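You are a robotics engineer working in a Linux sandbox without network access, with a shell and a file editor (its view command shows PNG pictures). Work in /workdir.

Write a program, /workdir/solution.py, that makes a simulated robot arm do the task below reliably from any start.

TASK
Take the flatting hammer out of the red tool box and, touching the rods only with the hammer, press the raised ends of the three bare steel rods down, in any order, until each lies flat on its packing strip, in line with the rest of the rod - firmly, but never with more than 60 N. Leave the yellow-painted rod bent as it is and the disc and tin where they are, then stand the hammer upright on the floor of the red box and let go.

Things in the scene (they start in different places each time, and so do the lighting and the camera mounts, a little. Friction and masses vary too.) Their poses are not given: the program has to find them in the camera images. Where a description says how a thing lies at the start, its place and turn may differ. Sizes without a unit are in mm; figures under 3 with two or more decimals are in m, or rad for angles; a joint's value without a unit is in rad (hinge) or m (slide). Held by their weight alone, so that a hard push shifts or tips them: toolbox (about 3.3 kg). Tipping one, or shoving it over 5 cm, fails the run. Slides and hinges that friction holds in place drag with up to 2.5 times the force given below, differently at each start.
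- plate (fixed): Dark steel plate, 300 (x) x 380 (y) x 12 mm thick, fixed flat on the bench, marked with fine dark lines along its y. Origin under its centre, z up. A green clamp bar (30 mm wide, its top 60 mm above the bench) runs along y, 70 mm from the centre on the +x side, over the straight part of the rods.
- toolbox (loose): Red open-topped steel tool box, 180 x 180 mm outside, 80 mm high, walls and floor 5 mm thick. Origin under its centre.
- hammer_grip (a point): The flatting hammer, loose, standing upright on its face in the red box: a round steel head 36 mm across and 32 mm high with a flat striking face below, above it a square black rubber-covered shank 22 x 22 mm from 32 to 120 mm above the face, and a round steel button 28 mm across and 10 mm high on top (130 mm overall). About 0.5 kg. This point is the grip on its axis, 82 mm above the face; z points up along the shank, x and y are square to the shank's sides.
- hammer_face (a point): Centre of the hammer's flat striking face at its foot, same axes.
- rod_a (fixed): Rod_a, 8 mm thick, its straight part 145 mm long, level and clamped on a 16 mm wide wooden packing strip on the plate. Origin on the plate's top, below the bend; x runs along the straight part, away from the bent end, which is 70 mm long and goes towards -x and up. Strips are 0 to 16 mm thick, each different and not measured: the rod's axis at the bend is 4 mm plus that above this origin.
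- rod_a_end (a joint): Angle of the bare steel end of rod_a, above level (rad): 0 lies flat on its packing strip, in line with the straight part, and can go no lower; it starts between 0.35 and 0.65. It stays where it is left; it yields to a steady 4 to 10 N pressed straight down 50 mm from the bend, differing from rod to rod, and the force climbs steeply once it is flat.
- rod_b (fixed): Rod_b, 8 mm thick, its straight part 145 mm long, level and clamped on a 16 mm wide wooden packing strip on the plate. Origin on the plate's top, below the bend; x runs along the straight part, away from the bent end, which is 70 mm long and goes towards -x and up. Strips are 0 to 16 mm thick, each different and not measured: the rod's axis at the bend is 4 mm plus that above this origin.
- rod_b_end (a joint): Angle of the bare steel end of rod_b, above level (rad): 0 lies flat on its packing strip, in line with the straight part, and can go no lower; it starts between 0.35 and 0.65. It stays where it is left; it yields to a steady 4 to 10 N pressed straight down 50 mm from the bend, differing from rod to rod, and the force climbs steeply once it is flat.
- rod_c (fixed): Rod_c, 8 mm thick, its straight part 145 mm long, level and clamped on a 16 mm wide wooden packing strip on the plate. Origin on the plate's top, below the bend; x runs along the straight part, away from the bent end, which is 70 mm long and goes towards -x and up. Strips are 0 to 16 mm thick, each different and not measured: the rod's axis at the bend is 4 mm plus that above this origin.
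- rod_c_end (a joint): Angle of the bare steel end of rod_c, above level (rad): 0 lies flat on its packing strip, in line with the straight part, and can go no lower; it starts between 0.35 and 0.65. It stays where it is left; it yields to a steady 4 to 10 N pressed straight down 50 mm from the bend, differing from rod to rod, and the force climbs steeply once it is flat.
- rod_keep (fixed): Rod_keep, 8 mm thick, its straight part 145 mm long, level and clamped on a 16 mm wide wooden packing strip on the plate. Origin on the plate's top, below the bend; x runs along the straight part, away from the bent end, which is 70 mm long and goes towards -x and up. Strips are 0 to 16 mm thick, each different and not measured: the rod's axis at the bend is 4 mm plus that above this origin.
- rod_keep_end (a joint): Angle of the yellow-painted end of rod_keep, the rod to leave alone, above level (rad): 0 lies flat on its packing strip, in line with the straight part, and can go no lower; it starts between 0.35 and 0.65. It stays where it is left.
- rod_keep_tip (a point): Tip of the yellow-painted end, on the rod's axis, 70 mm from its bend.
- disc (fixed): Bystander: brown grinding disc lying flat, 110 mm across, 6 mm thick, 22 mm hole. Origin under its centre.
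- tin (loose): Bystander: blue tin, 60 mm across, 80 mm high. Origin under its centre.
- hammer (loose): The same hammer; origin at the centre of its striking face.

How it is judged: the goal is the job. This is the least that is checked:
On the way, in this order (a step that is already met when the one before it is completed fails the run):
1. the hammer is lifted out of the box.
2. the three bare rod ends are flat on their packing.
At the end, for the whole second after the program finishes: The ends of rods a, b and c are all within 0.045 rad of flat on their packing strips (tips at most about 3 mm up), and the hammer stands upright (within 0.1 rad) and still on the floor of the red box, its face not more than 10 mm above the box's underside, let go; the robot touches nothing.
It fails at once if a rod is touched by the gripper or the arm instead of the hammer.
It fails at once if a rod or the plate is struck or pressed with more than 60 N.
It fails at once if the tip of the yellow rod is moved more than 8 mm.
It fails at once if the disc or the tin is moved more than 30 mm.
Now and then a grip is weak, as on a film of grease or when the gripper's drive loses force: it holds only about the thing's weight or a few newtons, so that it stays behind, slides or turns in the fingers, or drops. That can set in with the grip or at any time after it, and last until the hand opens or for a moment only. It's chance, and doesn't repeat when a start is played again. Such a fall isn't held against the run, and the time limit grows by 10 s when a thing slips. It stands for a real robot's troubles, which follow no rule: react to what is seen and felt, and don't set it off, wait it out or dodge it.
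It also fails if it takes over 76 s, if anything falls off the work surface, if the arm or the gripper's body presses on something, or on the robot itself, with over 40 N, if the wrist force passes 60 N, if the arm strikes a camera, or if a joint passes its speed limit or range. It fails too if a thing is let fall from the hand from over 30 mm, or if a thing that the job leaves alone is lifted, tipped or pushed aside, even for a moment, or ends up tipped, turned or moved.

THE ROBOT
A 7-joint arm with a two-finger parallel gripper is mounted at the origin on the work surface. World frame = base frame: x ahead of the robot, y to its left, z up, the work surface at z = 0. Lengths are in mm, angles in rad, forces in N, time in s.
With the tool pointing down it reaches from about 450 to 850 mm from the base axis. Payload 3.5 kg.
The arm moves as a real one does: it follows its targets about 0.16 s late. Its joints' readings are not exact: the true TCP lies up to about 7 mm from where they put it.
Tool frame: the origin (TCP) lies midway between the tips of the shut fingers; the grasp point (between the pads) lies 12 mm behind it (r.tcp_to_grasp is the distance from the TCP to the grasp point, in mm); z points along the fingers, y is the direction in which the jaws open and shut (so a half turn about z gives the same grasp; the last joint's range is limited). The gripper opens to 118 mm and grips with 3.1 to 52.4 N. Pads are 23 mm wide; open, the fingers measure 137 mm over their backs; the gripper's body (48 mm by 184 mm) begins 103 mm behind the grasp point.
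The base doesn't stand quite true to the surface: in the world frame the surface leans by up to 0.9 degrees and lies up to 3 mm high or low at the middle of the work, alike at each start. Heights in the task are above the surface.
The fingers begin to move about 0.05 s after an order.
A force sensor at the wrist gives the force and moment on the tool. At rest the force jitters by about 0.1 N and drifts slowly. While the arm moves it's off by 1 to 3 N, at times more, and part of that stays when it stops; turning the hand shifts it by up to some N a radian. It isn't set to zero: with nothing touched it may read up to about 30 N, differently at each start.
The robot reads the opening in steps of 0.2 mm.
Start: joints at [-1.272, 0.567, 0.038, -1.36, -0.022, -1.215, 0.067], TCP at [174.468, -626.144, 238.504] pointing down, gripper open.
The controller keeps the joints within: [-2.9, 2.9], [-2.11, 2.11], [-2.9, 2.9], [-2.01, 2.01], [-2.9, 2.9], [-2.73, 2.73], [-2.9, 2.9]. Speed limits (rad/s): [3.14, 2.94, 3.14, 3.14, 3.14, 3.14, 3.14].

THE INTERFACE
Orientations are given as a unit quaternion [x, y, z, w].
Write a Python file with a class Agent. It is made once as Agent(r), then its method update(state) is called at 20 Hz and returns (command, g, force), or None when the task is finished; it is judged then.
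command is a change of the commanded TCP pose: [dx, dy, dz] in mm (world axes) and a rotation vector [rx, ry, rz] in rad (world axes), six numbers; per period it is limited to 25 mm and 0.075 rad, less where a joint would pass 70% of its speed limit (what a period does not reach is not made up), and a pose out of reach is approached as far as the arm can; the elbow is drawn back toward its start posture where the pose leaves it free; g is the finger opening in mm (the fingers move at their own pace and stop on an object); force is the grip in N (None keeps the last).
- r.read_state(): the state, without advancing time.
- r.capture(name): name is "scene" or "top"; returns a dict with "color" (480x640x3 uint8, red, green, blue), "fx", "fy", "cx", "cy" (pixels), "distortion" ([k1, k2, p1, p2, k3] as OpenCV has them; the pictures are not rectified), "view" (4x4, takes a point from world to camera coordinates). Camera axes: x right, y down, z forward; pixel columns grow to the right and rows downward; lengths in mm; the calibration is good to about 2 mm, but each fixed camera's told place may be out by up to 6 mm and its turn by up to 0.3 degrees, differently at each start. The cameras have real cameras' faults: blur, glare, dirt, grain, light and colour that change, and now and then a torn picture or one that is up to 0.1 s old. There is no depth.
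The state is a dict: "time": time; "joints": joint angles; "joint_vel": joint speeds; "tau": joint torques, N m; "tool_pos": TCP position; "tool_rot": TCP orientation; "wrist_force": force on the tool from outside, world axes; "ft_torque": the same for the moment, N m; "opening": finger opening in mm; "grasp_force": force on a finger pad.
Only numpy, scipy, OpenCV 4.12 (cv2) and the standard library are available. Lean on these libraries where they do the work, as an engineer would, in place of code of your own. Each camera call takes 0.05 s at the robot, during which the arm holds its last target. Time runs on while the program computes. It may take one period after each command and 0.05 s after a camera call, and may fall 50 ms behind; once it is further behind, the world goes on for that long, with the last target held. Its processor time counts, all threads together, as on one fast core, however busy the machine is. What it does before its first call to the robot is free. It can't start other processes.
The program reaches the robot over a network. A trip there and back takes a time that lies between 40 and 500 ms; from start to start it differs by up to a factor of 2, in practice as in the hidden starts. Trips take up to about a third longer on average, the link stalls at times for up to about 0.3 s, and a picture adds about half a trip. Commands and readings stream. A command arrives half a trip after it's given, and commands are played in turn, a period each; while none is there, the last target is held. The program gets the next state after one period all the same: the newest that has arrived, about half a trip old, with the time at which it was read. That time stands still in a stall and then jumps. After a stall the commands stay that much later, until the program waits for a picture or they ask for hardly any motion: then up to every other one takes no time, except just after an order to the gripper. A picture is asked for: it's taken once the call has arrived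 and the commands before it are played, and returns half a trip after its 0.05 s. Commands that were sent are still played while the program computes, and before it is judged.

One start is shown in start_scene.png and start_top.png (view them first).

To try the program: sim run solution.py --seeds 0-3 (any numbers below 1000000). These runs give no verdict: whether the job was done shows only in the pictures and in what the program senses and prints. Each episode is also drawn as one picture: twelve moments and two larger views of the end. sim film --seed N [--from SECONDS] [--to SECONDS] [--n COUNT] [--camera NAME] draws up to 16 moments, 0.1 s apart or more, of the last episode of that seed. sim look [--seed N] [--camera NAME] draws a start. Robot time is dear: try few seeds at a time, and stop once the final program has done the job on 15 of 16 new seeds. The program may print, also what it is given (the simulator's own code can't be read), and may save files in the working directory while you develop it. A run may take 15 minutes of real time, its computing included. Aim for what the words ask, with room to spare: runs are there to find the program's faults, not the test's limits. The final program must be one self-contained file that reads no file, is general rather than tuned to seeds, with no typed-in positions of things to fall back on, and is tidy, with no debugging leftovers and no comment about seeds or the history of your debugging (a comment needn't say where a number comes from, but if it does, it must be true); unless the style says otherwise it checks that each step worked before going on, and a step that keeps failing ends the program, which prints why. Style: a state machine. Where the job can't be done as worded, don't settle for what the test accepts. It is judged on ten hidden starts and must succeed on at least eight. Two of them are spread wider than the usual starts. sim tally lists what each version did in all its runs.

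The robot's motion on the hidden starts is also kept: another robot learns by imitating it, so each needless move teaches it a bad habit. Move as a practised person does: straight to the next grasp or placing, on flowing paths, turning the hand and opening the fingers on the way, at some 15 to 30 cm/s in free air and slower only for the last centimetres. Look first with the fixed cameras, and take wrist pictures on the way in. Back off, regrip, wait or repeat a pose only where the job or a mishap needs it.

View /workdir/start_scene.png

View /workdir/start_top.png

```bash
cd /workdir; ls -la; sim --help; sim run --help; sim look --help; sim film --help; nproc; python3 -V
```

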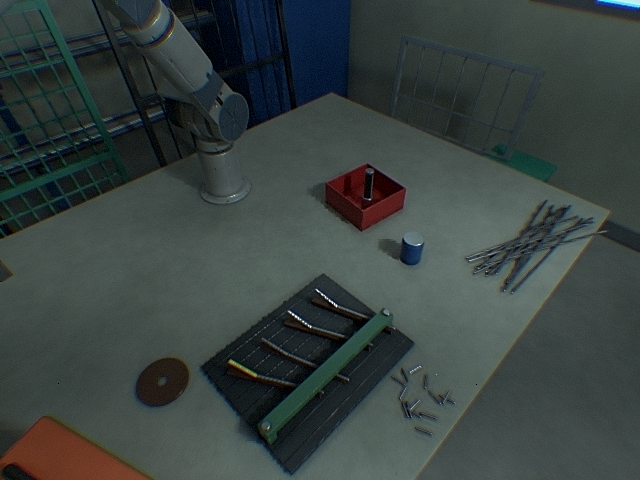

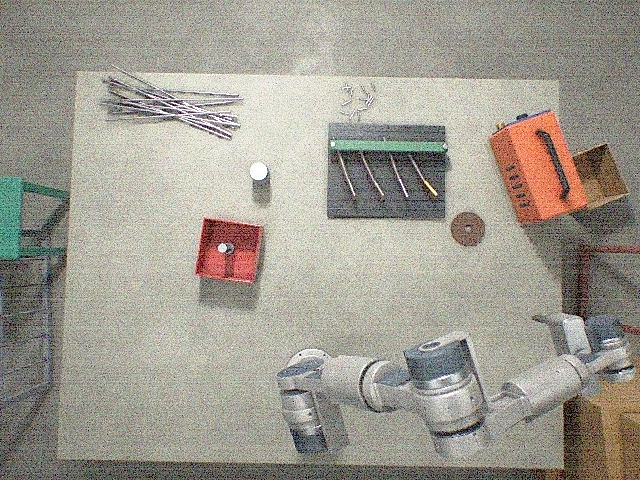

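```text
total 1252
drwxr-xr-x  3 agent agent   4096 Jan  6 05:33 .
drwxr-xr-x 23 root  root    4096 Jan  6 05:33 ..
drwxr-xr-x  2 agent agent   4096 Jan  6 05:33 pics
-rw-r--r--  1 agent agent 454819 Jan  1  1970 start_scene.png
-rw-r--r--  1 agent agent 807364 Jan  1  1970 start_top.png
usage: sim [-h] {run,look,film,tally} ...

positional arguments:
  {run,look,film,tally}

options:
  -h, --help            show this help message and exit
usage: sim run [-h] [--seeds SEEDS] [--film] program

positional arguments:
  program

options:
  -h, --help     show this help message and exit
  --seeds SEEDS
  --film
usage: sim look [-h] [--seed SEED] [--camera CAMERA]

options:
  -h, --help       show this help message and exit
  --seed SEED
  --camera CAMERA
usage: sim film [-h] [--seed SEED] [--from START] [--to STOP] [--n N]
                [--camera CAMERA]

options:
  -h, --help       show this help message and exit
  --seed SEED
  --from START
  --to STOP
  --n N
  --camera CAMERA
4
Python 3.13.15
```

```bash
cd /workdir; mkdir -p data; cat > grab.py <<'E'
import numpy as np, pickle, time, os, glob
class Agent:
    def __init__(s, r):
        s.r=r
        st=r.read_state()
        out={'state':st,'scene':[],'top':[]}
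        for i in range(3):
            for n in ('scene','top'):
                out[n].append(r.capture(n))
                print(n, r.read_state()['time'])
        k=len(glob.glob('data/g*.pkl'))
        pickle.dump(out,open('data/g%03d.pkl'%k,'wb'))
        np.set_printoptions(suppress=True,precision=4)
        if k==0:
            print(st, dir(r), r.tcp_to_grasp)
        for n in ('scene','top'):
            print({a:b for a,b in out[n][0].items() if a!='color'})
    def update(s, st):
        return None
E
time sim run grab.py --seeds 0; ls -R . | head -30; sim look --seed 1
```

```text
seed 0: ran (2.32 s)
  peaks (forces smoothed over 0.04 s; joint_speed as a share of its limit): {'wrist_N': 0.02, 'joint_speed': 0.0}
  printed:
    scene 0.125
    top 0.2667
    scene 0.4917
    top 0.6417
    scene 0.825
    top 0.975
    {'time': 0.0, 'joints': array([-1.2722,  0.5674,  0.0386, -1.3606, -0.022 , -1.2153,  0.067 ]), 'joint_vel': array([-0.0005, -0.    , -0.0008,  0.0003,  0.0005,  0.0011,  0.0001]), 'tau': array([ -0.0855, -39.6909,  -1.7778,  11.7406,  -0.575 ,  -0.0379,
             0.0041]), 'tool_pos': array([ 174.4746, -625.8564,  237.756 ]), 'tool_rot': array([ 0.7964, -0.6048, -0.0005, -0.0004]), 'wrist_force': array([  4.2444,   7.9992, -13.3885]), 'ft_torque': array([ 0.2693, -0.0189,  0.0726]), 'grasp_force': 0.0, 'opening': 117.99699999999999} ['PlanningError', '__class__', '__delattr__', '__dict__', '__dir__', '__doc__', '__eq__', '__format__', '__ge__', '__getattribute__', '__getstate__', '__gt__', '__hash__', '__init__', '__init_subclass__', '__le__', '__lt__', '__module__', '__ne__', '__new__', '__reduce__', '__reduce_ex__', '__repr__', '__setattr__', '__sizeof__', '__str__', '__subclasshook__', '__weakref__', 'capture', 'read_state', 'tcp_to_grasp'] 11.5
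    {'fx': 387.76, 'fy': 387.22, 'cx': 327.84, 'cy': 244.24, 'distortion': array([0., 0., 0., 0., 0.]), 'view': array([[   0.7176,    0.6965,    0.0013, -348.1141],
           [   0.5186,   -0.5331,   -0.6685, -220.0608],
           [  -0.4649,    0.4804,   -0.7437, 1302.4914],
           [   0.    ,    0.    ,    0.    ,    1.    ]])}
    {'fx': 490.84, 'fy': 490.84, 'cx': 316.42, 'cy': 217.2, 'distortion': array([0., 0., 0., 0., 0.]), 'view': array([[  -0.0074,   -0.9999,    0.0079,  -28.4929],
           [  -0.9954,    0.0066,   -0.0952,  520.128 ],
           [   0.0951,   -0.0086,   -0.9954, 1513.673 ],
           [   0.    ,    0.    ,    0.    ,    1.    ]])}
1 run
.:
data
grab.py
pics
start_scene.png
start_top.png

./data:
g000.pkl

./pics:
picture: /workdir/pics/look_1.png

real	0m3.134s
user	0m0.009s
sys	0m0.014s
```

```bash
cd /workdir; for s in $(seq 1 23); do sim run grab.py --seeds $s | grep -E "ran|top 0|top 1|top 2" | tr '\n' ' '; echo; done; ls data pics; cat > show.py <<'E'
import pickle,cv2,numpy as np,glob
D=[pickle.load(open(f,'rb')) for f in sorted(glob.glob('data/g*.pkl'))]
np.set_printoptions(suppress=True,precision=3,linewidth=200)
for n in('scene','top'):
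    for d in D:
        c=d[n][0];V=c['view'];print(n,c['fx'],c['cx'],c['cy'],c['distortion'],-V[:3,:3].T@V[:3,3],V[2,:3])
    for b in range(2):
        ims=[d[n][0]['color'][...,::-1] for d in D[b*12:b*12+12]]
        cv2.imwrite(f'pics/m_{n}{b}.png',np.vstack([np.hstack(ims[i*3:i*3+3]) for i in range(4)]))
E
python3 show.py
```

```text
seed 1: ran (2.46 s)     top 0.3417     top 0.725     top 1.1083 
seed 2: ran (2.29 s)     top 0.3583     top 0.6667     top 0.9667 
seed 3: ran (2.14 s)     top 0.25     top 0.525     top 0.8083 
seed 4: ran (2.09 s)     top 0.225     top 0.4917     top 0.7667 
seed 5: ran (2.35 s)     top 0.4583     top 0.7333     top 1.025 
seed 6: ran (2.26 s)     top 0.2917     top 0.6167     top 0.925 
seed 7: ran (2.31 s)     top 0.2917     top 0.6333     top 0.975 
seed 8: ran (2.12 s)     top 0.25     top 0.5333     top 0.7917 
seed 9: ran (2.23 s)     top 0.2583     top 0.5417     top 0.8917 
seed 10: ran (2.14 s)     top 0.25     top 0.5417     top 0.8167 
seed 11: ran (2.33 s)     top 0.2833     top 0.6667     top 1.0 
seed 12: ran (2.14 s)     top 0.25     top 0.5333     top 0.8167 
seed 13: ran (2.23 s)     top 0.275     top 0.5917     top 0.9 
seed 14: ran (2.1 s)     top 0.2417     top 0.5     top 0.7667 
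seed 15: ran (2.46 s)     top 0.35     top 0.7167     top 1.0917 
seed 16: ran (2.4 s)     top 0.3083     top 0.6417     top 1.0583 
seed 17: ran (2.43 s)     top 0.3167     top 0.6917     top 1.0667 
seed 18: ran (2.43 s)     top 0.3167     top 0.6833     top 1.0667 
seed 19: ran (2.3 s)     top 0.3833     top 0.6833     top 0.975 
seed 20: ran (2.37 s)     top 0.3167     top 0.6667     top 1.025 
seed 21: ran (2.21 s)     top 0.2333     top 0.4917     top 0.8833 
seed 22: ran (2.27 s)     top 0.2667     top 0.65     top 0.9333 
seed 23: ran (2.31 s)     top 0.2917     top 0.625     top 0.975 
data:
g000.pkl
g001.pkl
g002.pkl
g003.pkl
g004.pkl
g005.pkl
g006.pkl
g007.pkl
g008.pkl
g009.pkl
g010.pkl
g011.pkl
g012.pkl
g013.pkl
g014.pkl
g015.pkl
g016.pkl
g017.pkl
g018.pkl
g019.pkl
g020.pkl
g021.pkl
g022.pkl
g023.pkl

pics:
look_1.png
scene 387.76 327.84 244.24 [0. 0. 0. 0. 0.] [ 969.489 -500.539  821.976] [-0.465  0.48  -0.744]
scene 387.76 327.84 244.24 [0. 0. 0. 0. 0.] [ 972.507 -522.214  783.765] [-0.471  0.515 -0.716]
scene 387.76 327.84 244.24 [0. 0. 0. 0. 0.] [ 988.881 -494.479  807.817] [-0.477  0.467 -0.744]
scene 387.76 327.84 244.24 [0. 0. 0. 0. 0.] [ 988.097 -509.911  809.192] [-0.472  0.477 -0.741]
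scene 387.76 327.84 244.24 [0. 0. 0. 0. 0.] [ 985.671 -484.831  808.648] [-0.494  0.482 -0.724]
scene 387.76 327.84 244.24 [0. 0. 0. 0. 0.] [ 975.903 -512.84   807.97 ] [-0.462  0.496 -0.735]
scene 387.76 327.84 244.24 [0. 0. 0. 0. 0.] [ 971.195 -506.389  814.567] [-0.465  0.495 -0.734]
scene 387.76 327.84 244.24 [0. 0. 0. 0. 0.] [ 963.967 -517.986  783.025] [-0.465  0.5   -0.731]
scene 387.76 327.84 244.24 [0. 0. 0. 0. 0.] [1003.026 -501.59   782.818] [-0.512  0.479 -0.713]
scene 387.76 327.84 244.24 [0. 0. 0. 0. 0.] [ 977.195 -493.697  794.691] [-0.472  0.503 -0.724]
scene 387.76 327.84 244.24 [0. 0. 0. 0. 0.] [ 972.739 -495.742  806.077] [-0.447  0.491 -0.747]
scene 387.76 327.84 244.24 [0. 0. 0. 0. 0.] [ 964.314 -484.223  806.868] [-0.479  0.468 -0.743]
scene 387.76 327.84 244.24 [0. 0. 0. 0. 0.] [ 976.021 -494.787  817.664] [-0.468  0.471 -0.748]
scene 387.76 327.84 244.24 [0. 0. 0. 0. 0.] [ 993.718 -499.493  811.505] [-0.495  0.479 -0.725]
scene 387.76 327.84 244.24 [0. 0. 0. 0. 0.] [ 988.385 -510.929  801.358] [-0.467  0.5   -0.73 ]
scene 387.76 327.84 244.24 [0. 0. 0. 0. 0.] [ 971.616 -525.429  793.686] [-0.46   0.519 -0.72 ]
scene 387.76 327.84 244.24 [0. 0. 0. 0. 0.] [ 993.954 -504.088  794.567] [-0.478  0.496 -0.725]
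scene 387.76 327.84 244.24 [0. 0. 0. 0. 0.] [ 982.507 -515.821  807.26 ] [-0.48   0.493 -0.725]
scene 387.76 327.84 244.24 [0. 0. 0. 0. 0.] [ 982.097 -497.285  787.828] [-0.486  0.481 -0.73 ]
scene 387.76 327.84 244.24 [0. 0. 0. 0. 0.] [ 998.383 -506.754  797.866] [-0.497  0.495 -0.713]
scene 387.76 327.84 244.24 [0. 0. 0. 0. 0.] [ 981.643 -515.64   823.391] [-0.452  0.5   -0.739]
scene 387.76 327.84 244.24 [0. 0. 0. 0. 0.] [ 970.602 -520.134  822.696] [-0.45   0.505 -0.737]
scene 387.76 327.84 244.24 [0. 0. 0. 0. 0.] [ 981.842 -484.466  815.575] [-0.484  0.466 -0.741]
scene 387.76 327.84 244.24 [0. 0. 0. 0. 0.] [ 976.05  -496.541  798.028] [-0.5    0.476 -0.724]
top 490.84 316.42 217.2 [0. 0. 0. 0. 0.] [ 373.553  -18.89  1556.487] [ 0.095 -0.009 -0.995]
top 490.84 316.42 217.2 [0. 0. 0. 0. 0.] [ 355.924   -8.175 1577.371] [ 0.102 -0.005 -0.995]
top 490.84 316.42 217.2 [0. 0. 0. 0. 0.] [ 367.323    8.816 1582.632] [ 0.1   -0.026 -0.995]
top 490.84 316.42 217.2 [0. 0. 0. 0. 0.] [ 380.346   -7.975 1583.733] [ 0.076  0.    -0.997]
top 490.84 316.42 217.2 [0. 0. 0. 0. 0.] [ 356.96   -21.254 1580.855] [ 0.105  0.005 -0.994]
top 490.84 316.42 217.2 [0. 0. 0. 0. 0.] [ 365.93     3.607 1568.411] [ 0.091 -0.021 -0.996]
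top 490.84 316.42 217.2 [0. 0. 0. 0. 0.] [ 393.081  -22.373 1571.156] [ 0.083 -0.009 -0.997]
top 490.84 316.42 217.2 [0. 0. 0. 0. 0.] [ 352.814  -17.711 1561.434] [ 0.106  0.006 -0.994]
top 490.84 316.42 217.2 [0. 0. 0. 0. 0.] [ 387.901    0.261 1573.376] [ 0.082 -0.026 -0.996]
top 490.84 316.42 217.2 [0. 0. 0. 0. 0.] [ 366.262   -8.838 1582.128] [ 0.103 -0.011 -0.995]
top 490.84 316.42 217.2 [0. 0. 0. 0. 0.] [ 392.67   -17.821 1587.936] [ 0.065 -0.011 -0.998]
top 490.84 316.42 217.2 [0. 0. 0. 0. 0.] [ 362.824  -16.245 1588.022] [ 0.096  0.003 -0.995]
top 490.84 316.42 217.2 [0. 0. 0. 0. 0.] [ 375.552   -1.605 1570.624] [ 0.092 -0.017 -0.996]
top 490.84 316.42 217.2 [0. 0. 0. 0. 0.] [ 390.172  -10.988 1584.229] [ 0.081 -0.005 -0.997]
top 490.84 316.42 217.2 [0. 0. 0. 0. 0.] [ 387.093   -8.617 1575.035] [ 0.069 -0.013 -0.998]
top 490.84 316.42 217.2 [0. 0. 0. 0. 0.] [ 363.312   -4.193 1582.676] [ 0.09  -0.001 -0.996]
top 490.84 316.42 217.2 [0. 0. 0. 0. 0.] [ 366.821  -30.857 1579.752] [ 0.102  0.01  -0.995]
top 490.84 316.42 217.2 [0. 0. 0. 0. 0.] [ 393.994    3.495 1567.658] [ 0.069 -0.003 -0.998]
top 490.84 316.42 217.2 [0. 0. 0. 0. 0.] [ 376.56   -25.499 1580.763] [ 0.077  0.011 -0.997]
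top 490.84 316.42 217.2 [0. 0. 0. 0. 0.] [ 389.502  -15.885 1576.644] [ 0.088 -0.009 -0.996]
top 490.84 316.42 217.2 [0. 0. 0. 0. 0.] [ 388.262    8.702 1583.652] [ 0.073 -0.034 -0.997]
top 490.84 316.42 217.2 [0. 0. 0. 0. 0.] [ 387.823    7.895 1567.308] [ 0.093 -0.028 -0.995]
top 490.84 316.42 217.2 [0. 0. 0. 0. 0.] [ 360.559  -20.596 1554.76 ] [ 0.099  0.005 -0.995]
top 490.84 316.42 217.2 [0. 0. 0. 0. 0.] [ 378.595   -4.653 1590.423] [ 0.077 -0.015 -0.997]
```

View /workdir/pics/m_scene0.png

View /workdir/pics/m_top0.png

View /workdir/pics/m_scene1.png

View /workdir/pics/m_top1.png

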